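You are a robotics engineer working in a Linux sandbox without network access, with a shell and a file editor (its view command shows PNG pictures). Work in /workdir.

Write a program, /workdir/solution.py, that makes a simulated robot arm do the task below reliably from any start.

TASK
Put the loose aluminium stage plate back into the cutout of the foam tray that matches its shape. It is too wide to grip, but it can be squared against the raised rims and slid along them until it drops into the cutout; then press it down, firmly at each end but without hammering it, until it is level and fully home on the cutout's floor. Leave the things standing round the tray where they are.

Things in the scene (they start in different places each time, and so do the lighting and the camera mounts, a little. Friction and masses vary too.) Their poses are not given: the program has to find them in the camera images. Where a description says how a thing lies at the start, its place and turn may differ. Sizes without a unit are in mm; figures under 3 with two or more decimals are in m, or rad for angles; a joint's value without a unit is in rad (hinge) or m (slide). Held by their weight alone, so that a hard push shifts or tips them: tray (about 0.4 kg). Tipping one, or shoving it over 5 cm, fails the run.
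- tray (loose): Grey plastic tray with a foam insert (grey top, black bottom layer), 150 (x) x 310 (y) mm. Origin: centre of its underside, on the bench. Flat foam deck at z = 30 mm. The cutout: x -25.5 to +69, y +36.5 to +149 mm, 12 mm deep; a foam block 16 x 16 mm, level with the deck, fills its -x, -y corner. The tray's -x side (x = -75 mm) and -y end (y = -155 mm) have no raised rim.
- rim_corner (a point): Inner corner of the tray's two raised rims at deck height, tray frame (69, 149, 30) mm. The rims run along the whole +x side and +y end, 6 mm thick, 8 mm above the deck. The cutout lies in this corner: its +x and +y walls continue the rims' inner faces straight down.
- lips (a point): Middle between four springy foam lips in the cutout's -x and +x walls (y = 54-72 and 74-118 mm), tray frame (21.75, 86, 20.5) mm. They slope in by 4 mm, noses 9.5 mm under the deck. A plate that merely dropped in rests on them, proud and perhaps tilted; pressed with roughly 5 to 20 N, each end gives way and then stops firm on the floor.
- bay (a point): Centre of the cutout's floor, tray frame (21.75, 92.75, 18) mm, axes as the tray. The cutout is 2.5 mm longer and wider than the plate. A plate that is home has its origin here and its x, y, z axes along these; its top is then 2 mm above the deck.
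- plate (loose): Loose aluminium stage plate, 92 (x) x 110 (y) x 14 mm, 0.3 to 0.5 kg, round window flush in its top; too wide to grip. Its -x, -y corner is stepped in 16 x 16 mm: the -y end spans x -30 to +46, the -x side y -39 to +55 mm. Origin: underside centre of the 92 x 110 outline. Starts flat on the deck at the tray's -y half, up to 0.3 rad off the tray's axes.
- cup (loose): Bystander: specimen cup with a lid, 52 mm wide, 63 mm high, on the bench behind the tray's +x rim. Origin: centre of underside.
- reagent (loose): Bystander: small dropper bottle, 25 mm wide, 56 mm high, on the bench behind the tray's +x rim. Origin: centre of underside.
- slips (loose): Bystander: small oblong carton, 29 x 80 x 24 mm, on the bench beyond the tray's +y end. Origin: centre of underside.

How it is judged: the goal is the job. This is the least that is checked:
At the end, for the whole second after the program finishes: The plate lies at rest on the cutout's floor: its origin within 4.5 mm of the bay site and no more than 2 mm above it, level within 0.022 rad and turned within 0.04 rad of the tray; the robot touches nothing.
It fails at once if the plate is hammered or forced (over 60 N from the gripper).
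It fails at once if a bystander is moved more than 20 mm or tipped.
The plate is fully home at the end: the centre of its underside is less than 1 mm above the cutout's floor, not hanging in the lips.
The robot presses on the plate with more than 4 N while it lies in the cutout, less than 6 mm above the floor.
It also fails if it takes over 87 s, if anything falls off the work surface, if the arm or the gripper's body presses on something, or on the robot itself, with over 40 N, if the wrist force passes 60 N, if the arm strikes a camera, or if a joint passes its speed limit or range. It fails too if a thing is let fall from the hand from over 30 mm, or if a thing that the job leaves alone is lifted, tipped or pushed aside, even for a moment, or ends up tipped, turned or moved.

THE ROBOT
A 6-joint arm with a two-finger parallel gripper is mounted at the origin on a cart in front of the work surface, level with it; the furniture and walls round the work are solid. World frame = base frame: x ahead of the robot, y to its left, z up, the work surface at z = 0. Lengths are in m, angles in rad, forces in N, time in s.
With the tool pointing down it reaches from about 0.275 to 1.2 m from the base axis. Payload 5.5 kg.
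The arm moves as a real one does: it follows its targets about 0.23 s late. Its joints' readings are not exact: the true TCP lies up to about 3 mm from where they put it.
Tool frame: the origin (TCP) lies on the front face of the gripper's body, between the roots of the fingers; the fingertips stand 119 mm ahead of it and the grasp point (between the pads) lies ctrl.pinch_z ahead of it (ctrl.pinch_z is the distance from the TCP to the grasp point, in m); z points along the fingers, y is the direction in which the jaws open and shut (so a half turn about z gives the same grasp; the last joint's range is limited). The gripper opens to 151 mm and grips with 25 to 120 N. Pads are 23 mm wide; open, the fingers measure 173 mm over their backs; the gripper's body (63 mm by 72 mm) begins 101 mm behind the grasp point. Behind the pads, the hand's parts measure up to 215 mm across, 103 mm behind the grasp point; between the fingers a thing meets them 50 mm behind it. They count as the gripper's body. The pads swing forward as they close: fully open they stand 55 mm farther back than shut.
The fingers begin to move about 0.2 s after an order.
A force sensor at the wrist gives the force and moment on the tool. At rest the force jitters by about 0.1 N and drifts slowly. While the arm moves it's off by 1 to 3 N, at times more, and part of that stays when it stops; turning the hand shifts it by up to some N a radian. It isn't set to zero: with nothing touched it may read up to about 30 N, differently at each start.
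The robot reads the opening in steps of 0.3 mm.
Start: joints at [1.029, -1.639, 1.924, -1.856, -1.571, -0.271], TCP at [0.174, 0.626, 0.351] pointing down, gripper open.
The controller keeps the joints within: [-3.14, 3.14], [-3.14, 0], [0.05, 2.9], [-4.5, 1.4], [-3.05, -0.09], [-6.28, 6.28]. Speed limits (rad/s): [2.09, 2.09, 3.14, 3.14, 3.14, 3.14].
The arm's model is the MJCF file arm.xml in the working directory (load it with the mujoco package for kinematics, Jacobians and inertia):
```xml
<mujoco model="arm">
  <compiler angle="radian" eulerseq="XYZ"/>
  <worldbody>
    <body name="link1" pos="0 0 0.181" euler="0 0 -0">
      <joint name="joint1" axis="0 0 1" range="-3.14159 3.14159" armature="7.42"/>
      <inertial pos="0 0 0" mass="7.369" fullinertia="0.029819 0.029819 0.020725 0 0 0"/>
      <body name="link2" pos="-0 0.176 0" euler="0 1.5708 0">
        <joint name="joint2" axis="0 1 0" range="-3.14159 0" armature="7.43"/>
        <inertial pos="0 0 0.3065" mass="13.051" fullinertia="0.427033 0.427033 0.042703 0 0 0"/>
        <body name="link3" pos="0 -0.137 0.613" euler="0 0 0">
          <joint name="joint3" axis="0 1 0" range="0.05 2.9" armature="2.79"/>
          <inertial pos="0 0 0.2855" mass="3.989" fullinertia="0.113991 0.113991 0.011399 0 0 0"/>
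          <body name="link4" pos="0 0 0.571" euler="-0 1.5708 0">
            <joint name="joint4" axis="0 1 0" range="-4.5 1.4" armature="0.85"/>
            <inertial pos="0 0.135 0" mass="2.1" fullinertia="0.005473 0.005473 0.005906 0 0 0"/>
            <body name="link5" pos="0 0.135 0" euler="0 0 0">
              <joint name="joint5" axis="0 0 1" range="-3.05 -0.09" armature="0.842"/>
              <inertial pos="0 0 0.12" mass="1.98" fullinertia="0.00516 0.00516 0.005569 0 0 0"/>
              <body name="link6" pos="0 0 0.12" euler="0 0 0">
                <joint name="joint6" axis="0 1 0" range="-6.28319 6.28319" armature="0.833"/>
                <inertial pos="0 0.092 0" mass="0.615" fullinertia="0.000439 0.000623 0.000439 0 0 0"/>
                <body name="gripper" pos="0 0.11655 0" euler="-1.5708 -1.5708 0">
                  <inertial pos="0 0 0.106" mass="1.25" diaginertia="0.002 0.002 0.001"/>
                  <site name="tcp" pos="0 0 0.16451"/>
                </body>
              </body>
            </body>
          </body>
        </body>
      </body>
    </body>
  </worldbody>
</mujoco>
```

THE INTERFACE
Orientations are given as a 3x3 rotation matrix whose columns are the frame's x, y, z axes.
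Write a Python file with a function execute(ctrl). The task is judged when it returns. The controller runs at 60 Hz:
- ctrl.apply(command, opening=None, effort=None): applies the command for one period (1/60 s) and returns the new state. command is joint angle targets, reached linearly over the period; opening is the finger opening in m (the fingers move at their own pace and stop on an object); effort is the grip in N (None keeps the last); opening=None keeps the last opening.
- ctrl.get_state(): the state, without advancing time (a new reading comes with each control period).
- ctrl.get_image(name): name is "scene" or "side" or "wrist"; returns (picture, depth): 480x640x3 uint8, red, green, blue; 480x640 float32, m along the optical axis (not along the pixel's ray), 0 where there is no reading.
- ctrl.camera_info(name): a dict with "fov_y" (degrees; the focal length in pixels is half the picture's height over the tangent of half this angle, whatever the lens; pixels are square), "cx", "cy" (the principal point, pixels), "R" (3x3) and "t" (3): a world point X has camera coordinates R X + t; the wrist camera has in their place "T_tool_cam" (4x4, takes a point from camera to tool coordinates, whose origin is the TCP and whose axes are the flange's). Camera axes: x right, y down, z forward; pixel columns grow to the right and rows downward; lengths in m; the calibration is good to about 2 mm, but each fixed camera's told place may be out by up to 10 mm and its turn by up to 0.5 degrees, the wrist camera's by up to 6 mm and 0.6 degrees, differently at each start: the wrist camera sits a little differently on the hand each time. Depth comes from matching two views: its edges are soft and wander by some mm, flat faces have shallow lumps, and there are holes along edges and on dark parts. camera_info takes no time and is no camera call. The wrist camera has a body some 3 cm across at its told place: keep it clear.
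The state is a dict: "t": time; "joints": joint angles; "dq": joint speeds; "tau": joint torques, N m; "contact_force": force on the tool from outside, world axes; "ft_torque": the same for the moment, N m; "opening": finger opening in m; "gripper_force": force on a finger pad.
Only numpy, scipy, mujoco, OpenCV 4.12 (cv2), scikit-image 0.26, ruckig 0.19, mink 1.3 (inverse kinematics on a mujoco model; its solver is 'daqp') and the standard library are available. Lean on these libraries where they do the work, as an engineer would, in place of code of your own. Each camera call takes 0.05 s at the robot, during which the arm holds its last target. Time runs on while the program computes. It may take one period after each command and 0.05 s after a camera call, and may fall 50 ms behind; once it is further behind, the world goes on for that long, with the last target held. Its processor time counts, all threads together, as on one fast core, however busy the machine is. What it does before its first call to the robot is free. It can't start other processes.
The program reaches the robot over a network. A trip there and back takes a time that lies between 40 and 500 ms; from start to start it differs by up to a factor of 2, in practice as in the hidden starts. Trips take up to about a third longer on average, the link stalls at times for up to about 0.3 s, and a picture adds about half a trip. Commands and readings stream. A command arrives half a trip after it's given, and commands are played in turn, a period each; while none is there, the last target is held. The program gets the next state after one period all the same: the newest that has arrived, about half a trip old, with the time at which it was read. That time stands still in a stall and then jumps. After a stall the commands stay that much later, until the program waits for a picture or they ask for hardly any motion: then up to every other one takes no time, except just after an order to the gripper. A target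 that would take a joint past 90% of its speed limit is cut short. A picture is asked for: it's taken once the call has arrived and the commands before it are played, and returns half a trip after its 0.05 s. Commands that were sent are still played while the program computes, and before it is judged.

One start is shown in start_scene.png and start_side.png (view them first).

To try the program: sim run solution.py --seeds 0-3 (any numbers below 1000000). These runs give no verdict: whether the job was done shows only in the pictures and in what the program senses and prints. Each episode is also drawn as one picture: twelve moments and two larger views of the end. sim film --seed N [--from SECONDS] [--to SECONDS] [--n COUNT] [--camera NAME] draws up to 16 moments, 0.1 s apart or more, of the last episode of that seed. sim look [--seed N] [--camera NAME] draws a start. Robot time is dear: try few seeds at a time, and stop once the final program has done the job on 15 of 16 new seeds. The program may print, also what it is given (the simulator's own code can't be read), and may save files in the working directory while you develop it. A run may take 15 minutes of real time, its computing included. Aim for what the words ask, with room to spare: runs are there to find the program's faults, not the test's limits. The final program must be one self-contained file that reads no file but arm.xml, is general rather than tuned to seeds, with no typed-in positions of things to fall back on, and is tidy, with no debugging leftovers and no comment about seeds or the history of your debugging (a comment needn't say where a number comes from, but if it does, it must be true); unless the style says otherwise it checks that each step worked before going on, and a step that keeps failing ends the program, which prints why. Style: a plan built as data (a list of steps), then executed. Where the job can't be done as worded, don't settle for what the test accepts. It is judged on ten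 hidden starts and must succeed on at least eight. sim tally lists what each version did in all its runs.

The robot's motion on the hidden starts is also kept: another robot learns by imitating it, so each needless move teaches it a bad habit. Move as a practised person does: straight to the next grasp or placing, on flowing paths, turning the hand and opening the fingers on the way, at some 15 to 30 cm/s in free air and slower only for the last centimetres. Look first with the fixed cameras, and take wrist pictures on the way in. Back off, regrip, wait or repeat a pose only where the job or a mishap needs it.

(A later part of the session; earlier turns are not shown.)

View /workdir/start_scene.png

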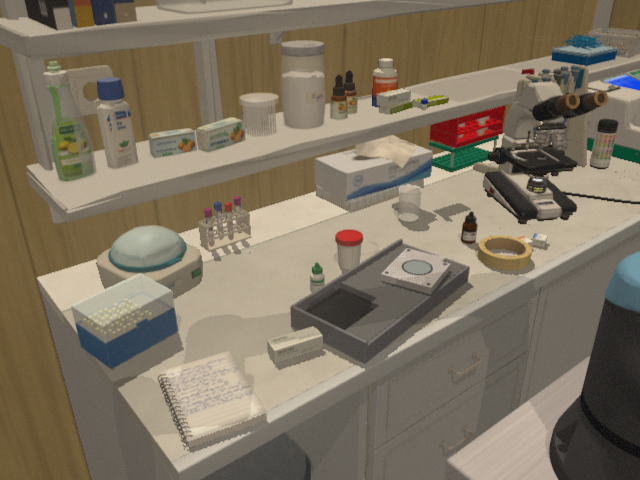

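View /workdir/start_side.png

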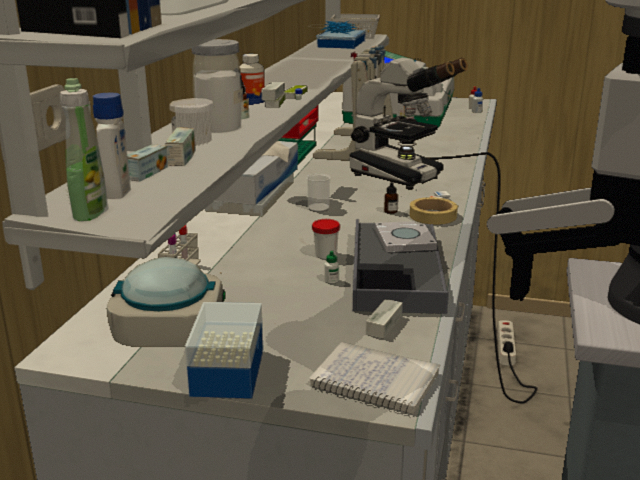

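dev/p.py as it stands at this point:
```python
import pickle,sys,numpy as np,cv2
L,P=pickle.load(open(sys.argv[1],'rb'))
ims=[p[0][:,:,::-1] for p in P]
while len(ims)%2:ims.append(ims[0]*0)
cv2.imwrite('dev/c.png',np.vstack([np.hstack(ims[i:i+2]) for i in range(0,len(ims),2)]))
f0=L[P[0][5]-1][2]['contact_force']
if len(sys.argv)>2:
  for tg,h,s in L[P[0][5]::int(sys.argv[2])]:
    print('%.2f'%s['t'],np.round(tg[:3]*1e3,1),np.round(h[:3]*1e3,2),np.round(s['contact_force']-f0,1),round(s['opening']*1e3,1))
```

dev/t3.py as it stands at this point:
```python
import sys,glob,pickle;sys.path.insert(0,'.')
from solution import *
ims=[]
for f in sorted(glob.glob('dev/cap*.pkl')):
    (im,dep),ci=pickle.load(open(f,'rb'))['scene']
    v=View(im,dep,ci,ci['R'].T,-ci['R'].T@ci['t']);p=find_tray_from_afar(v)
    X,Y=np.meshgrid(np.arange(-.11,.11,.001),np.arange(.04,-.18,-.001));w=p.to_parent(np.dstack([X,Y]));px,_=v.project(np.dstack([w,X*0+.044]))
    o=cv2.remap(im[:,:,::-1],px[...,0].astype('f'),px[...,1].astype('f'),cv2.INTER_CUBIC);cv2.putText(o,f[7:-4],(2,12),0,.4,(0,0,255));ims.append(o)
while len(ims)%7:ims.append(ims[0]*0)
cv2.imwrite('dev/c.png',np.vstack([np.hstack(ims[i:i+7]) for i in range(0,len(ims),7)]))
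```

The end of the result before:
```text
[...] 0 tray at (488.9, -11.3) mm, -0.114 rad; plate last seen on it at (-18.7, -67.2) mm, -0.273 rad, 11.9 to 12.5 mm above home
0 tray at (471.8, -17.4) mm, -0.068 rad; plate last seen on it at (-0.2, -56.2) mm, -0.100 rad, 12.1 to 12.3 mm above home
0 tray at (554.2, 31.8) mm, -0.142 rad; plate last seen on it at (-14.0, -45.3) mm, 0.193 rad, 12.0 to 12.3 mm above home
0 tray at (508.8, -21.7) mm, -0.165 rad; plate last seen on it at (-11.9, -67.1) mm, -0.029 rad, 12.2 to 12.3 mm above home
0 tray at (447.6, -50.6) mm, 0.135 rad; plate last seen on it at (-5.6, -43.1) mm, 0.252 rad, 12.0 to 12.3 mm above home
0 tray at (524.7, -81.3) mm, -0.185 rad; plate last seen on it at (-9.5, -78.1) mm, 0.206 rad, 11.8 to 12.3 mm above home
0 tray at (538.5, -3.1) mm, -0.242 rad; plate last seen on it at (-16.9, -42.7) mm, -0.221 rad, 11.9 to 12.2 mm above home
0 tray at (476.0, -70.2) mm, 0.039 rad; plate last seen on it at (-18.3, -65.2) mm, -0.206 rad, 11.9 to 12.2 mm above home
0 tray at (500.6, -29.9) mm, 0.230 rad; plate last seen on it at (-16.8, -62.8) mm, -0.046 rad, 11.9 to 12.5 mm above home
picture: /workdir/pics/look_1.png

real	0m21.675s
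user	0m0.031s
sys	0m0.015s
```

```bash
cd /workdir; cat solution.py dev/tail.py > trial.py; sim run trial.py --seeds 100 | cut -c1-200; python dev/p.py dev/run_79904.pkl 12 | awk '$1<13'
```

```bash
cd /workdir; mkdir -p dev/old; mv dev/cap*.pkl dev/old; cat > cap.py <<'E'
import pickle
def execute(ctrl):
    d={n:(ctrl.get_image(n),ctrl.camera_info(n)) for n in ['scene']}
    k=abs(hash(float(d['scene'][1]['t'][0])))%100000; print('id',k)
    pickle.dump(d,open('/workdir/dev/cap%d.pkl'%k,'wb'))
E
sim run cap.py --seeds 200-234 | grep -o '^seed [0-9]*:\|id [0-9]*' | paste - - | tr '\n' ';'; rm cap.py; python dev/t3.py; cp dev/c.png dev/a.png
```

View /workdir/dev/a.png

```text
seed 100: ran (35.43 s, 0.92 s of it while the program computed)
  peaks (forces smoothed over 0.04 s; joint_speed as a share of its limit): {'wrist_N': 31.14, 'joint_speed': 0.63}
  printed:
      0.0 s find the tray: ok, plate not yet measured
          fit 4 [-3.1  0.7] -0.0048 1.0
          fit 4 [-0.  -3.5] -0.0151 0.69
          fit 6 [-1.3 -0.5] 0.0145 1.0
      4.2 s look at the tray and the plate: ok, tray at (535.8, -32.8) mm, -0.230 rad; plate last seen on it at (3.3, -73.6) mm, 3.105 rad, 12.0 to 12.3 mm above home
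          fit 4 [-0.9  1.2] 0.0035 0.78
          fit 6 [0.9 0.1] 0.0237 1.0
     13.7 s turn the plate the right way round: ok, tray at (535.2, -31.4) mm, -0.227 rad; plate last seen on it at (-11.3, -74.9) mm, 0.013 rad, 11.8 to 12.4 mm above home
          fit 4 [0.9 0. ] -0.0018 0.78
          fit 6 [1.1 1.2] 0.0019 1.0
          front 11.72 roll 0.0001
     16.7 s square the plate against the side rim: ok, tray at (536.0, -31.6) mm, -0.229 rad; plate last seen on it at (22.7, -75.4) mm, 0.002 rad, 12.0 to 12.3 mm above home
          fit 4 [0.1 0.4] -0.0006 0.9
          fit 6 [-0.4  0.4] -0.0002 1.0
          fit 6 [2.2 1.1] -0.0395 1.0
     24.1 s slide the plate into the cutout: ok, tray at (536.2, -31.2) mm, -0.229 rad; plate last seen on it at (20.8, 92.4) mm, -0.000 rad, 0.1 to 9.0 mm above home
            near end firm at 26 N, fingertips at z = 31.7 mm
     28.1 s press the near end: ok, tray at (536.2, -31.2) mm, -0.229 rad; plate last seen on it at (20.8, 92.4) mm, -0.000 rad, 0.1 to 9.0 mm above home
            far end firm at 26 N, fingertips at z = 31.8 mm
     31.9 s press the far end: ok, tray at (536.2, -31.2) mm, -0.229 rad; plate last seen on it at (20.8, 92.4) mm, -0.000 rad, 0.1 to 9.0 mm above home
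          fit 4 [ 0.9 -0.8] 0.0053 0.91
          fit 6 [ 0.1 -0.1] -0.0056 1.0
     33.9 s withdraw and see that the plate is home: ok, tray at (536.9, -32.1) mm, -0.224 rad; plate last seen on it at (21.8, 92.7) mm, -0.006 rad, -0.5 to -0.2 mm above home
    The plate is home.
    /workdir/dev/run_79904.pkl
seed 100 drawn, picture: /workdir/pics/film_49_100.png
1 run
4.55 [464.4 -57.1 170. ] [464.35 -57.08 169.98] [-0.9  1.1  0.5] 45.1
4.75 [467.8 -60.  163.3] [464.39 -57.08 170.03] [-0.8  0.9  0.4] 45.1
4.95 [481.2 -71.1 137.4] [464.48 -57.17 169.83] [-1.2  1.4  0.8] 45.1
5.11 [496.6 -83.9 107.6] [466.57 -58.85 166.27] [-1.8  1.4  0.7] 67.4
5.34 [511.9 -96.7  77.9] [477.64 -67.99 145.11] [-2.   1.3  1.8] 104.8
5.51 [ 521.4 -104.6   57.6] [488.52 -77.02 124.27] [-1.4  1.5  0.6] 117.1
5.74 [ 522.2 -105.2   41.5] [505.12 -90.89  91.83] [ 0.3 -0.1  1.2] 117.1
5.95 [ 522.2 -105.2   25.5] [ 516.77 -100.67   67.99] [-0.6  0.9  0.9] 117.1
6.15 [ 522.2 -105.2   12.9] [ 521.21 -104.37   50.14] [-1.1  0.2  1.5] 117.1
6.33 [ 521.5 -105.1   12.3] [ 522.12 -105.14   35.14] [-0.9  0.7  1.6] 117.1
6.55 [ 519.6 -104.6   12.3] [ 522.21 -105.24   19.41] [-1.   0.6  0.2] 117.1
6.76 [ 517.7 -104.2   12.3] [ 521.73 -105.12   13.49] [-0.9  1.  -0. ] 117.1
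6.94 [ 515.8 -103.7   12.3] [ 520.46 -104.79   12.47] [-1.5  1.6  1. ] 117.1
7.15 [ 513.9 -103.3   12.3] [ 518.75 -104.45   12.38] [-0.2  0.8  1.3] 117.1
7.34 [ 512.  -102.8   12.3] [ 516.93 -104.02   12.36] [-0.5  1.1  0.2] 117.1
7.53 [ 511.2 -102.7   12.3] [ 515.15 -103.64   12.39] [0.  1.5 0.8] 117.1
7.72 [ 511.2 -102.7   12.3] [ 513.25 -103.17   12.33] [0.2 1.1 0.6] 117.1
7.92 [ 511.2 -102.7   12.3] [ 511.78 -102.82   12.3 ] [0.  1.6 1.7] 117.1
8.12 [ 511.2 -102.7   12.3] [ 511.36 -102.68   12.33] [-0.9  1.5  0.5] 117.1
8.35 [ 511.2 -102.7   12.3] [ 511.27 -102.71   12.33] [-0.3  0.6  1. ] 117.1
8.56 [ 511.2 -102.7   12.3] [ 511.25 -102.67   12.29] [-0.1  1.5  1.4] 117.1
8.75 [ 511.2 -102.7   12.3] [ 511.26 -102.68   12.33] [1.1 1.  0.1] 117.1
8.94 [ 511.2 -102.7   12.3] [ 511.2  -102.65   12.3 ] [-0.2  2.5  1.1] 117.1
9.16 [ 511.2 -102.7   12.3] [ 511.23 -102.66   12.29] [-0.8  1.8  0. ] 117.1
9.35 [ 511.2 -102.7   12.3] [ 511.22 -102.69   12.3 ] [ 0.9  1.4 -0.6] 117.1
9.49 [ 511.2 -102.7   12.3] [ 511.21 -102.62   12.29] [0.4 2.1 0.6] 117.1
9.75 [ 511.2 -102.7   12.3] [ 511.19 -102.64   12.28] [ 0.1  1.2 -0.1] 117.1
9.91 [ 511.2 -102.7   12.3] [ 511.22 -102.65   12.26] [0.1 1.6 0.5] 117.1
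10.15 [ 511.2 -102.7   13.1] [ 511.21 -102.61   12.27] [0.2 1.  0. ] 117.1
10.35 [ 511.2 -102.7   29.9] [ 511.23 -102.67   12.29] [0.2 1.3 0.1] 117.1
10.56 [ 511.2 -102.7   53.5] [ 511.14 -102.63   13.83] [0.9 0.7 0. ] 117.1
10.74 [ 511.2 -102.7   58. ] [ 511.15 -102.63   25.45] [-0.7  1.9  0.9] 117.1
10.94 [ 510.3 -102.1   58.8] [ 511.47 -102.77   44.5 ] [0.5 1.  1.8] 117.1
11.12 [506.2 -99.9  62.1] [ 511.47 -102.79   54.53] [0.5 1.5 1. ] 117.1
11.36 [500.5 -96.9  66.7] [ 510.4  -102.23   58.32] [0.2 1.3 0.1] 89.3
11.55 [494.8 -93.8  71.4] [ 507.2  -100.5    61.15] [1.1 2.6 0.1] 58.8
11.72 [489.1 -90.7  76. ] [502.83 -98.1   64.83] [ 1.3  1.3 -0.7] 45.1
11.93 [483.3 -87.6  80.7] [497.17 -95.08  69.45] [1.2 1.7 0.8] 45.1
12.14 [477.6 -84.5  85.3] [491.3  -91.87  74.2 ] [-0.5  1.6  1.8] 45.1
12.33 [471.9 -81.4  89.9] [485.84 -88.94  78.66] [-0.6  1.6 -0.8] 45.1
12.56 [467.2 -78.8  93.7] [479.39 -85.45  83.9 ] [-0.3  2.4 -0.5] 45.1
12.72 [465.7 -78.   95. ] [474.89 -82.99  87.58] [-0.4  1.2 -0.2] 45.1
12.94 [465.7 -78.   95. ] [469.14 -79.87  92.18] [-1.8  0.5  0.4] 45.1
```

```text
seed 200:	id 37888;seed 201:	id 60448;seed 202:	id 51904;seed 203:	id 4160;seed 204:	id 61888;seed 205:	id 30048;seed 206:	id 10304;seed 207:	id 13504;seed 208:	id 87936;seed 209:	id 47776;seed 210:	id 79264;seed 211:	id 96704;seed 212:	id 25312;seed 213:	id 38368;seed 214:	id 99904;seed 215:	id 1600;seed 216:	id 2784;seed 217:	id 45728;seed 218:	id 40416;seed 219:	id 57312;seed 220:	id 34976;seed 221:	id 59776;seed 222:	id 14784;seed 223:	id 98592;seed 224:	id 80320;seed 225:	id 13216;seed 226:	id 54688;seed 227:	id 31968;seed 228:	id 90688;seed 229:	id 4064;seed 230:	id 65024;seed 231:	id 27680;seed 232:	id 83264;seed 233:	id 9728;seed 234:	id 95712;
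```

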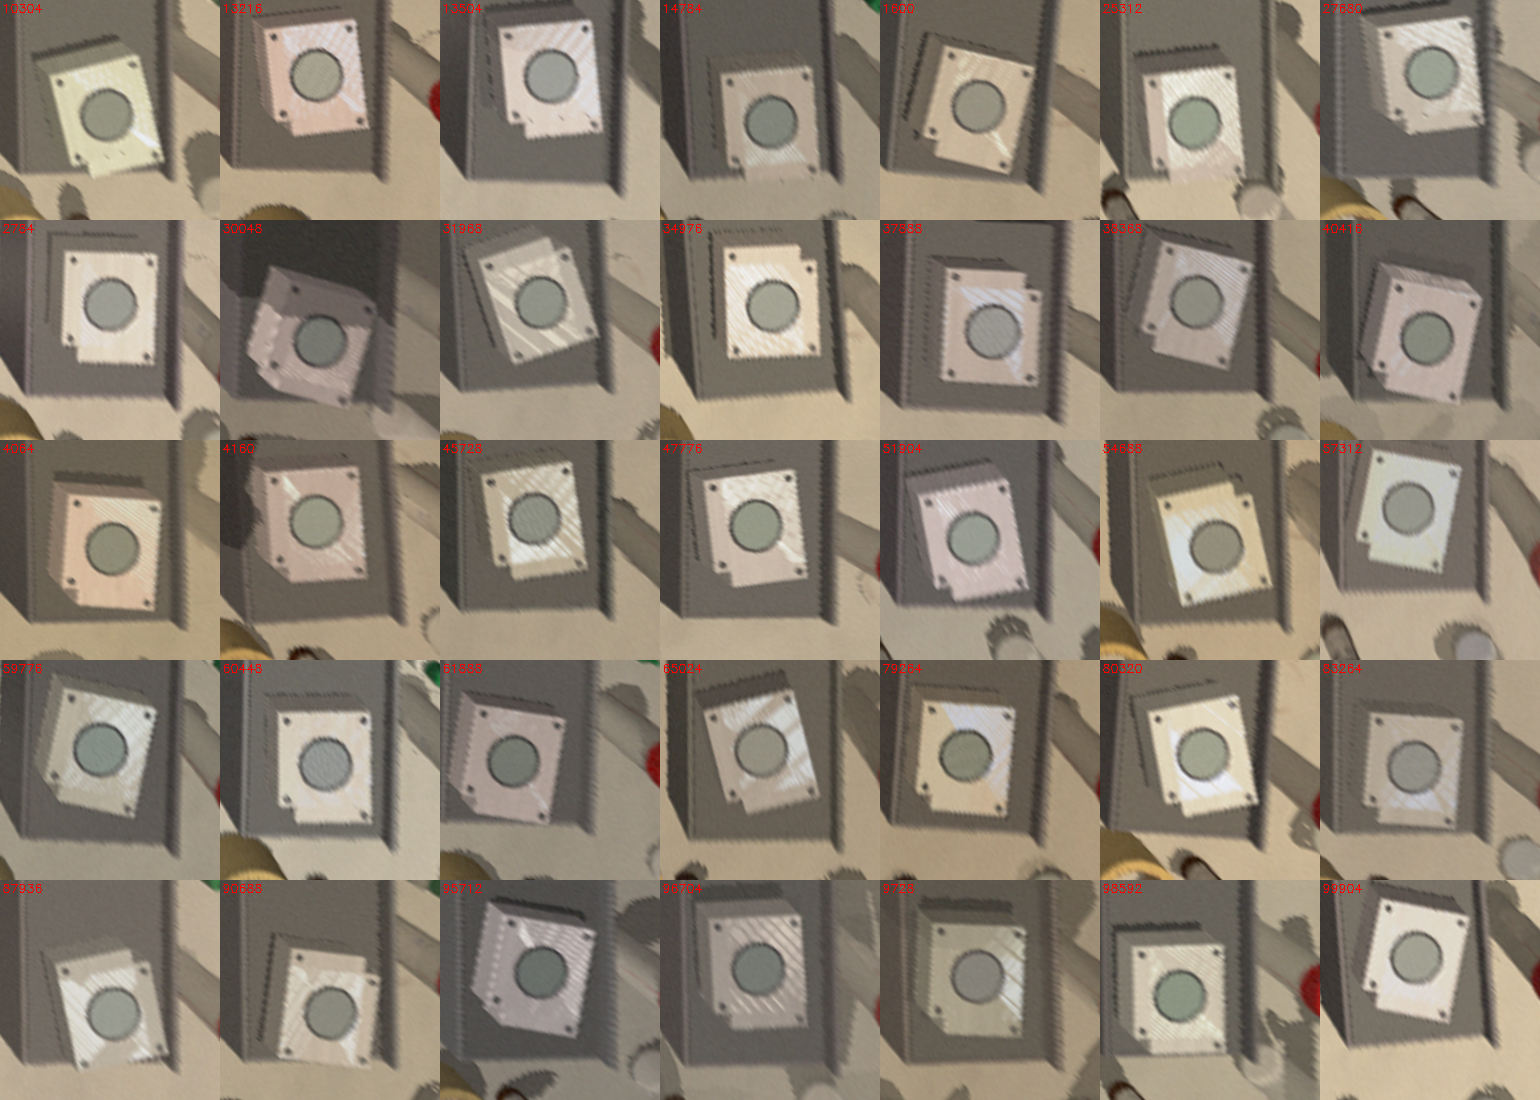

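```bash
cd /workdir; sim run solution.py --seeds 200,205,208,220,226,227,228 > dev/f2.txt; grep -v 'press the.*ok\|find the tray: ok\|drawn\|printed' dev/f2.txt | sed 's/plate last seen on it at//;s/peaks.*{/{/' | cut -c1-190; sim film --seed 227 --from 4.5 --to 14 --n 12 --camera side
```

```text
seed 200: ran (35.41 s, 1.13 s of it while the program computed)
  {'wrist_N': 27.72, 'joint_speed': 0.63}
      4.0 s look at the tray and the plate: ok, tray at (561.5, 18.7) mm, -0.165 rad;  (-8.2, -56.2) mm, 3.130 rad, 12.3 to 12.6 mm above home
     13.4 s turn the plate the right way round: ok, tray at (561.1, 19.0) mm, -0.157 rad;  (-8.6, -56.6) mm, 0.005 rad, 12.2 to 12.4 mm above home
     16.4 s square the plate against the side rim: ok, tray at (562.2, 18.8) mm, -0.159 rad;  (23.1, -56.8) mm, 0.002 rad, 12.3 to 12.3 mm above home
     23.5 s slide the plate into the cutout: ok, tray at (561.7, 19.2) mm, -0.159 rad;  (20.5, 92.5) mm, 0.001 rad, 0.1 to 10.3 mm above home
            near end firm at 24 N, fingertips at z = 31.8 mm
            far end firm at 26 N, fingertips at z = 31.9 mm
     34.0 s withdraw and see that the plate is home: ok, tray at (562.2, 18.8) mm, -0.157 rad;  (21.8, 92.5) mm, -0.000 rad, -0.5 to -0.1 mm above home
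    The plate is home.
seed 205: ran (26.45 s, 0.77 s of it while the program computed)
  {'wrist_N': 27.88, 'joint_speed': 0.44}
      4.2 s look at the tray and the plate: ok, tray at (560.7, -75.4) mm, -0.157 rad;  (-11.9, -78.6) mm, -0.243 rad, 12.1 to 12.4 mm above home
      7.8 s square the plate against the side rim: ok, tray at (561.1, -73.4) mm, -0.149 rad;  (23.1, -67.6) mm, -0.000 rad, 12.1 to 12.3 mm above home
     15.0 s slide the plate into the cutout: ok, tray at (561.7, -73.9) mm, -0.150 rad;  (20.2, 93.4) mm, -0.000 rad, 0.0 to 10.1 mm above home
            near end firm at 25 N, fingertips at z = 31.8 mm
            far end firm at 26 N, fingertips at z = 31.9 mm
     25.1 s withdraw and see that the plate is home: ok, tray at (561.9, -74.8) mm, -0.147 rad;  (21.5, 93.2) mm, -0.001 rad, -0.5 to -0.4 mm above home
    The plate is home.
seed 208: ran (36.03 s, 1.12 s of it while the program computed)
  {'wrist_N': 30.97, 'joint_speed': 0.63}
      4.1 s look at the tray and the plate: ok, tray at (523.9, -12.6) mm, 0.022 rad;  (0.5, -80.9) mm, -2.954 rad, 12.2 to 12.4 mm above home
     13.8 s turn the plate the right way round: ok, tray at (522.6, -11.2) mm, 0.035 rad;  (-10.6, -81.9) mm, 0.014 rad, 12.0 to 12.3 mm above home
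     16.9 s square the plate against the side rim: ok, tray at (524.4, -11.6) mm, 0.027 rad;  (22.6, -81.8) mm, 0.010 rad, 12.2 to 12.3 mm above home
     24.4 s slide the plate into the cutout: ok, tray at (524.5, -11.2) mm, 0.027 rad;  (20.2, 92.8) mm, 0.001 rad, 2.2 to 9.4 mm above home
            near end firm at 25 N, fingertips at z = 31.7 mm
            far end firm at 26 N, fingertips at z = 31.7 mm
     34.6 s withdraw and see that the plate is home: ok, tray at (525.0, -12.1) mm, 0.030 rad;  (21.6, 93.3) mm, 0.002 rad, -0.6 to -0.3 mm above home
    The plate is home.
seed 220: ran (34.21 s, 1.14 s of it while the program computed)
  {'wrist_N': 31.17, 'joint_speed': 0.65}
      4.1 s look at the tray and the plate: ok, tray at (469.6, -41.1) mm, 0.210 rad;  (-3.3, -36.9) mm, 3.101 rad, 12.0 to 12.6 mm above home
     13.4 s turn the plate the right way round: ok, tray at (469.1, -41.0) mm, 0.212 rad;  (-8.8, -37.6) mm, 0.017 rad, 12.1 to 12.4 mm above home
     16.5 s square the plate against the side rim: ok, tray at (470.3, -40.7) mm, 0.213 rad;  (22.9, -38.2) mm, 0.002 rad, 12.1 to 12.5 mm above home
     23.3 s slide the plate into the cutout: ok, tray at (470.2, -39.9) mm, 0.213 rad;  (20.7, 92.2) mm, 0.001 rad, 0.4 to 9.4 mm above home
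            near end firm at 25 N, fingertips at z = 31.5 mm
            far end firm at 26 N, fingertips at z = 31.5 mm
     32.8 s withdraw and see that the plate is home: ok, tray at (470.9, -40.1) mm, 0.214 rad;  (21.5, 91.6) mm, 0.001 rad, -0.6 to -0.1 mm above home
    The plate is home.
seed 226: ran (34.12 s, 1.01 s of it while the program computed)
  {'wrist_N': 32.24, 'joint_speed': 0.65}
      4.1 s look at the tray and the plate: ok, tray at (472.7, -67.1) mm, 0.162 rad;  (-4.7, -48.5) mm, -2.951 rad, 11.9 to 12.7 mm above home
     13.6 s turn the plate the right way round: ok, tray at (472.0, -66.0) mm, 0.169 rad;  (-9.8, -50.0) mm, 0.014 rad, 12.0 to 12.4 mm above home
     16.5 s square the plate against the side rim: ok, tray at (472.8, -65.3) mm, 0.167 rad;  (22.8, -50.7) mm, 0.003 rad, 12.1 to 12.4 mm above home
     23.4 s slide the plate into the cutout: ok, tray at (473.1, -65.7) mm, 0.168 rad;  (20.3, 93.2) mm, -0.000 rad, 0.2 to 10.9 mm above home
            near end firm at 26 N, fingertips at z = 31.5 mm
            far end firm at 29 N, fingertips at z = 31.5 mm
     32.6 s withdraw and see that the plate is home: ok, tray at (473.8, -66.0) mm, 0.170 rad;  (21.6, 93.2) mm, -0.002 rad, -0.7 to -0.3 mm above home
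    The plate is home.
seed 227: ran (33.52 s, 0.6 s of it while the program computed)
  {'wrist_N': 29.42, 'joint_speed': 0.64}
      3.9 s look at the tray and the plate: ok, tray at (487.5, -27.9) mm, -0.073 rad;  (-5.7, -45.8) mm, -2.878 rad, 12.0 to 12.4 mm above home
     13.3 s turn the plate the right way round: ok, tray at (486.7, -26.2) mm, -0.064 rad;  (-9.9, -47.7) mm, 0.007 rad, 12.1 to 12.4 mm above home
     16.1 s square the plate against the side rim: ok, tray at (487.7, -26.2) mm, -0.066 rad;  (22.9, -48.1) mm, -0.001 rad, 12.1 to 12.3 mm above home
     22.9 s slide the plate into the cutout: ok, tray at (487.4, -25.9) mm, -0.066 rad;  (20.6, 92.4) mm, -0.003 rad, -0.1 to 9.3 mm above home
            near end firm at 25 N, fingertips at z = 31.5 mm
            far end firm at 26 N, fingertips at z = 31.6 mm
     32.1 s withdraw and see that the plate is home: ok, tray at (488.0, -26.5) mm, -0.065 rad;  (21.7, 92.4) mm, -0.002 rad, -0.6 to -0.2 mm above home
    The plate is home.
seed 228: ran (34.08 s, 1.09 s of it while the program computed)
  {'wrist_N': 29.55, 'joint_speed': 0.63}
      3.9 s look at the tray and the plate: ok, tray at (496.3, -31.7) mm, -0.111 rad;  (-2.9, -83.0) mm, 3.000 rad, 11.9 to 12.3 mm above home
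     13.3 s turn the plate the right way round: ok, tray at (495.8, -30.7) mm, -0.106 rad;  (-10.1, -84.0) mm, 0.009 rad, 12.0 to 12.1 mm above home
     16.1 s square the plate against the side rim: ok, tray at (496.5, -30.7) mm, -0.109 rad;  (22.8, -84.3) mm, 0.006 rad, 12.1 to 12.2 mm above home
     23.5 s slide the plate into the cutout: ok, tray at (497.1, -31.2) mm, -0.105 rad;  (20.6, 93.1) mm, -0.003 rad, 0.1 to 8.3 mm above home
            near end firm at 25 N, fingertips at z = 31.6 mm
            far end firm at 27 N, fingertips at z = 31.7 mm
     32.7 s withdraw and see that the plate is home: ok, tray at (497.1, -31.8) mm, -0.108 rad;  (21.5, 93.2) mm, 0.000 rad, -0.6 to -0.2 mm above home
    The plate is home.
7 run
picture: /workdir/pics/part_1_227.png
```

View /workdir/pics/part_1_227.png

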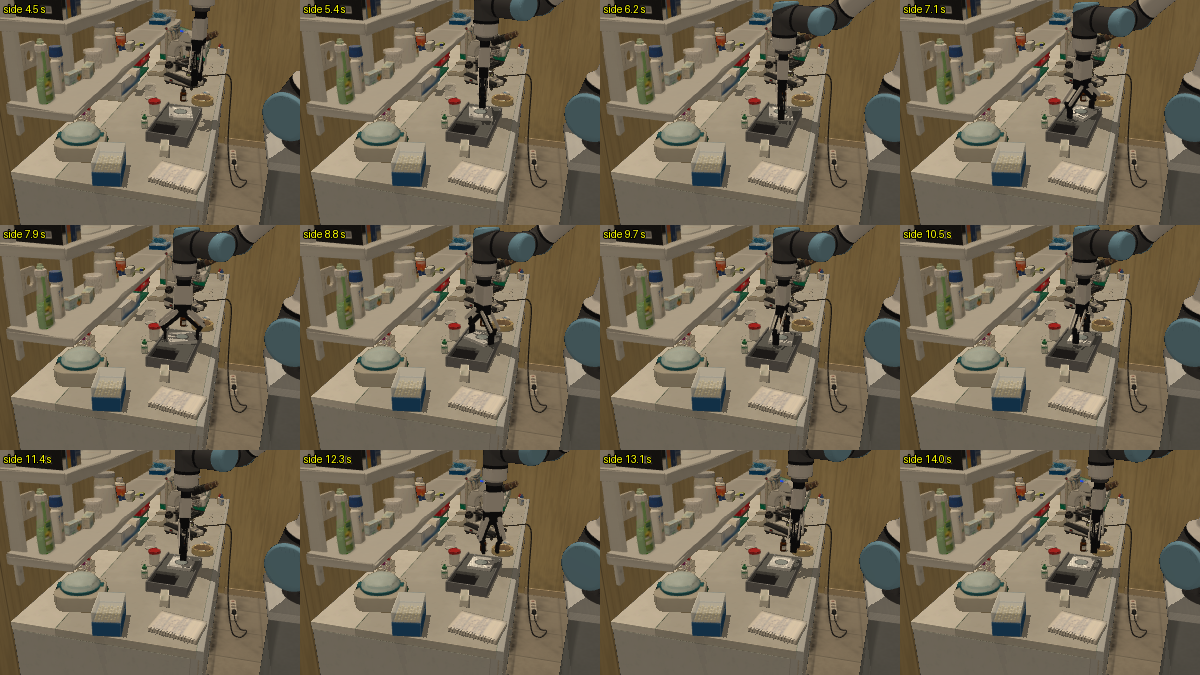

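```bash
cd /workdir; rm -f trial.py; awk 'length>120' solution.py; md5sum solution.py; sim run solution.py --seeds 300-315 > dev/f3.txt; grep 'ran (\|stopped\|peaks\|FAILED\|Giving\|look at\|turn the\|withdraw\|is home\.' dev/f3.txt | sed 's/plate last seen on it at//;s/peaks.*{/{/;s/withdraw and see that the plate is home/end/;s/look at the tray and the plate/look/' | cut -c1-150; sim tally
```

```text
29831098e2b06b73d8e431e0ddc80aee  solution.py
seed 300: ran (26.42 s, 0.99 s of it while the program computed)
  {'wrist_N': 30.8, 'joint_speed': 0.44}
      4.3 s look: ok, tray at (510.9, -24.3) mm, -0.132 rad;  (-16.3, -80.5) mm, 0.082 rad, 12.0 to 12.3 mm above home
     25.0 s end: ok, tray at (511.4, -24.0) mm, -0.127 rad;  (21.7, 93.2) mm, -0.001 rad, -0.5 to -0.3 mm above home
    The plate is home.
seed 301: ran (27.27 s, 0.97 s of it while the program computed)
  {'wrist_N': 29.94, 'joint_speed': 0.42}
      4.4 s look: ok, tray at (450.3, -65.1) mm, 0.210 rad;  (-18.2, -64.7) mm, 0.053 rad, 12.0 to 12.2 mm above home
     25.8 s end: ok, tray at (451.3, -64.1) mm, 0.218 rad;  (21.6, 91.9) mm, -0.004 rad, -0.5 to -0.3 mm above home
    The plate is home.
seed 302: ran (26.29 s, 0.68 s of it while the program computed)
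  {'wrist_N': 29.27, 'joint_speed': 0.43}
      4.2 s look: ok, tray at (527.1, -46.1) mm, 0.024 rad;  (-16.1, -73.7) mm, 0.125 rad, 11.9 to 12.4 mm above home
     24.9 s end: ok, tray at (528.0, -44.2) mm, 0.035 rad;  (21.6, 93.2) mm, -0.003 rad, -0.4 to -0.3 mm above home
    The plate is home.
seed 303: ran (32.09 s, 1.19 s of it while the program computed)
  {'wrist_N': 29.06, 'joint_speed': 0.59}
      4.1 s look: ok, tray at (492.2, -16.6) mm, -0.123 rad;  (-7.0, -90.7) mm, -1.468 rad, 11.9 to 12.5 mm above home
     11.1 s turn the plate the right way round: ok, tray at (492.0, -16.1) mm, -0.124 rad;  (-8.1, -92.2) mm, -0.019 rad, 12.1 to 12.2 mm above home
     30.7 s end: ok, tray at (492.9, -16.0) mm, -0.113 rad;  (21.2, 93.0) mm, -0.003 rad, -0.6 to -0.2 mm above home
    The plate is home.
seed 304: ran (24.82 s, 0.75 s of it while the program computed)
  {'wrist_N': 27.46, 'joint_speed': 0.44}
      3.8 s look: ok, tray at (487.8, 14.2) mm, -0.126 rad;  (-16.9, -44.4) mm, 0.067 rad, 11.9 to 12.5 mm above home
     23.4 s end: ok, tray at (489.8, 15.6) mm, -0.119 rad;  (21.4, 92.8) mm, -0.005 rad, -0.5 to -0.3 mm above home
    The plate is home.
seed 305: ran (26.65 s, 0.84 s of it while the program computed)
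  {'wrist_N': 29.19, 'joint_speed': 0.42}
      4.2 s look: ok, tray at (554.4, -68.1) mm, 0.021 rad;  (-18.4, -56.9) mm, 0.009 rad, 12.1 to 12.3 mm above home
     25.1 s end: ok, tray at (555.1, -67.0) mm, 0.024 rad;  (21.8, 92.1) mm, 0.001 rad, -0.4 to -0.2 mm above home
    The plate is home.
seed 306: ran (26.62 s, 0.62 s of it while the program computed)
  {'wrist_N': 29.42, 'joint_speed': 0.42}
      4.3 s look: ok, tray at (499.0, -68.5) mm, 0.133 rad;  (-8.9, -69.1) mm, -0.053 rad, 12.1 to 12.2 mm above home
     25.2 s end: ok, tray at (499.4, -65.8) mm, 0.142 rad;  (21.5, 92.0) mm, -0.002 rad, -0.5 to -0.4 mm above home
    The plate is home.
seed 307: ran (26.74 s, 0.91 s of it while the program computed)
  {'wrist_N': 29.85, 'joint_speed': 0.41}
      4.3 s look: ok, tray at (449.5, -52.0) mm, 0.196 rad;  (-15.4, -79.0) mm, 0.201 rad, 11.9 to 12.3 mm above home
     25.4 s end: ok, tray at (449.8, -49.7) mm, 0.203 rad;  (21.4, 92.2) mm, 0.001 rad, -0.7 to -0.3 mm above home
    The plate is home.
seed 308: ran (26.4 s, 0.8 s of it while the program computed)
  {'wrist_N': 29.93, 'joint_speed': 0.43}
      4.0 s look: ok, tray at (438.0, -13.4) mm, -0.007 rad;  (-14.7, -81.5) mm, 0.166 rad, 11.8 to 12.3 mm above home
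     24.9 s end: ok, tray at (438.5, -13.3) mm, -0.001 rad;  (21.4, 92.8) mm, -0.002 rad, -0.6 to -0.5 mm above home
    The plate is home.
seed 309: ran (26.67 s, 0.74 s of it while the program computed)
  {'wrist_N': 28.0, 'joint_speed': 0.43}
      4.3 s look: ok, tray at (535.5, -70.1) mm, 0.069 rad;  (-8.1, -51.3) mm, -0.069 rad, 12.2 to 12.4 mm above home
     25.2 s end: ok, tray at (536.8, -69.6) mm, 0.074 rad;  (21.6, 92.6) mm, -0.002 rad, -0.5 to -0.3 mm above home
    The plate is home.
seed 310: ran (26.23 s, 0.86 s of it while the program computed)
  {'wrist_N': 30.56, 'joint_speed': 0.42}
      4.2 s look: ok, tray at (470.0, -20.5) mm, 0.088 rad;  (-12.2, -84.8) mm, 0.015 rad, 12.3 to 12.3 mm above home
     24.9 s end: ok, tray at (470.4, -20.4) mm, 0.088 rad;  (21.4, 92.9) mm, 0.003 rad, -0.5 to -0.3 mm above home
    The plate is home.
seed 311: ran (26.05 s, 0.64 s of it while the program computed)
  {'wrist_N': 33.8, 'joint_speed': 0.43}
      4.3 s look: ok, tray at (476.4, -24.0) mm, -0.003 rad;  (-11.1, -54.0) mm, 0.233 rad, 12.2 to 12.4 mm above home
     24.7 s end: ok, tray at (477.3, -23.3) mm, 0.002 rad;  (21.8, 92.5) mm, 0.000 rad, -0.5 to -0.3 mm above home
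    The plate is home.
seed 312: ran (26.67 s, 0.89 s of it while the program computed)
  {'wrist_N': 29.69, 'joint_speed': 0.44}
      4.3 s look: ok, tray at (487.6, 7.1) mm, -0.246 rad;  (-8.9, -73.4) mm, 0.064 rad, 11.9 to 12.4 mm above home
     25.2 s end: ok, tray at (488.7, 9.1) mm, -0.231 rad;  (21.8, 92.9) mm, -0.002 rad, -0.7 to -0.3 mm above home
    The plate is home.
seed 313: ran (24.78 s, 0.69 s of it while the program computed)
  {'wrist_N': 32.32, 'joint_speed': 0.43}
      3.9 s look: ok, tray at (490.4, -16.4) mm, -0.051 rad;  (-7.8, -70.2) mm, 0.111 rad, 12.0 to 12.4 mm above home
     23.4 s end: ok, tray at (491.9, -15.4) mm, -0.044 rad;  (21.8, 92.1) mm, -0.001 rad, -0.4 to -0.3 mm above home
    The plate is home.
seed 314: ran (26.7 s, 0.92 s of it while the program computed)
  {'wrist_N': 28.31, 'joint_speed': 0.43}
      4.3 s look: ok, tray at (470.4, -24.1) mm, 0.030 rad;  (-17.6, -72.7) mm, -0.126 rad, 12.0 to 12.4 mm above home
     25.3 s end: ok, tray at (471.9, -23.6) mm, 0.042 rad;  (21.6, 93.0) mm, -0.008 rad, -0.6 to -0.3 mm above home
    The plate is home.
seed 315: ran (24.69 s, 0.77 s of it while the program computed)
  {'wrist_N': 29.89, 'joint_speed': 0.43}
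      4.0 s look: ok, tray at (547.2, 10.4) mm, 0.112 rad;  (-0.3, -52.4) mm, 0.149 rad, 12.0 to 12.5 mm above home
     23.3 s end: ok, tray at (548.7, 12.1) mm, 0.118 rad;  (21.6, 92.3) mm, -0.002 rad, -0.6 to -0.3 mm above home
    The plate is home.
versions 1-2: 6 runs
version 3, cap.py: 16 runs, on seeds 4-19; peak wrist force 0 N, highest fall 0 mm, largest shift of a thing to be left alone 0 mm
version 4, solution.py: 1 runs, on seeds 1; peak wrist force 43 N, highest fall 0 mm, largest shift of a thing to be left alone 0 mm
version 5, trial.py: 4 runs, on seeds 0,2-4; peak wrist force 31 N, highest fall 1 mm, largest shift of a thing to be left alone 0 mm
version 6, trial.py: 4 runs, on seeds 0,2,4-5; peak wrist force 30 N, highest fall 0 mm, largest shift of a thing to be left alone 0 mm
version 7, trial.py: 6 runs, on seeds 6-11; peak wrist force 33 N, highest fall 0 mm, largest shift of a thing to be left alone 0 mm
version 8, fault_a.py: 1 runs, on seeds 6; peak wrist force 30 N, highest fall 0 mm, largest shift of a thing to be left alone 0 mm
version 9, fault_b.py: 1 runs, on seeds 7; peak wrist force 27 N, highest fall 0 mm, largest shift of a thing to be left alone 0 mm
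version 10, solution.py: 8 runs, on seeds 100-107; peak wrist force 31 N, highest fall 0 mm, largest shift of a thing to be left alone 0 mm
version 11, trial.py: 1 runs, on seeds 100; peak wrist force 29 N, highest fall 0 mm, largest shift of a thing to be left alone 0 mm
version 12, trial.py: 1 runs, on seeds 100; peak wrist force 31 N, highest fall 0 mm, largest shift of a thing to be left alone 0 mm
version 13, cap.py: 35 runs, on seeds 200-234; peak wrist force 0 N, highest fall 0 mm, largest shift of a thing to be left alone 0 mm
version 14, solution.py as it stands: 23 runs, on seeds 200,205,208,220,226-228,300-315; peak wrist force 34 N, highest fall 0 mm, largest shift of a thing to be left alone 0 mm
```

```bash
cd /workdir; cp $(grep 'seed 303 drawn' dev/f3.txt | awk '{print $NF}') pics/last.png; grep -h 'firm at' dev/f2.txt dev/f3.txt | awk '{print $5}' | sort -n | sed -n '1p;$p'; grep -c FAILED dev/f2.txt dev/f3.txt; rm -rf dev __pycache__; md5sum solution.py; ls
```

View /workdir/pics/last.png

```text
24
29
dev/f2.txt:0
dev/f3.txt:0
29831098e2b06b73d8e431e0ddc80aee  solution.py
arm.xml
pics
solution.py
start_scene.png
start_side.png
```

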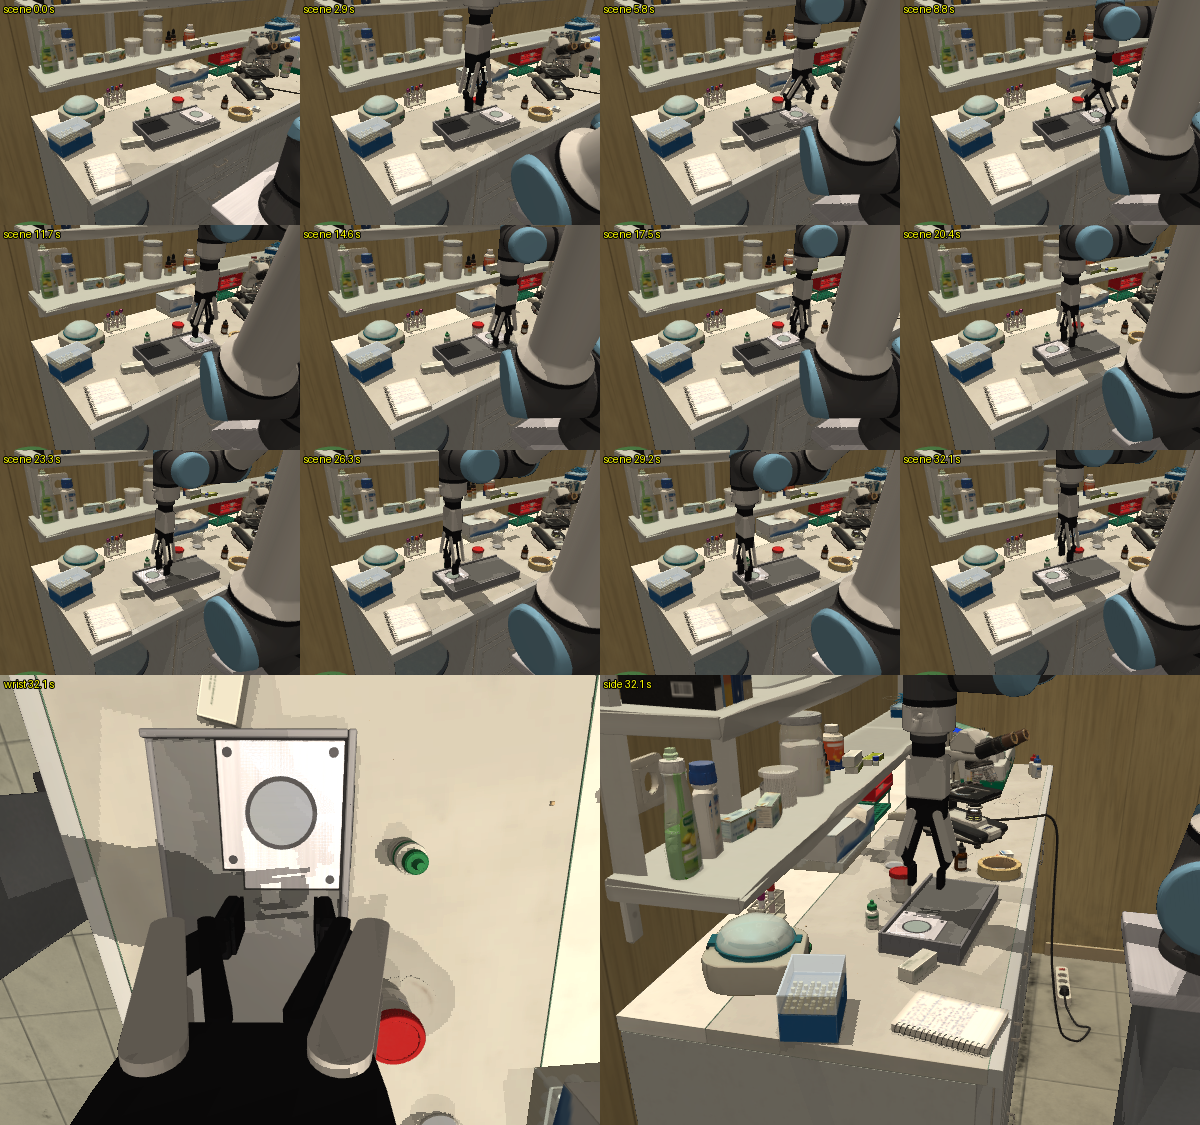

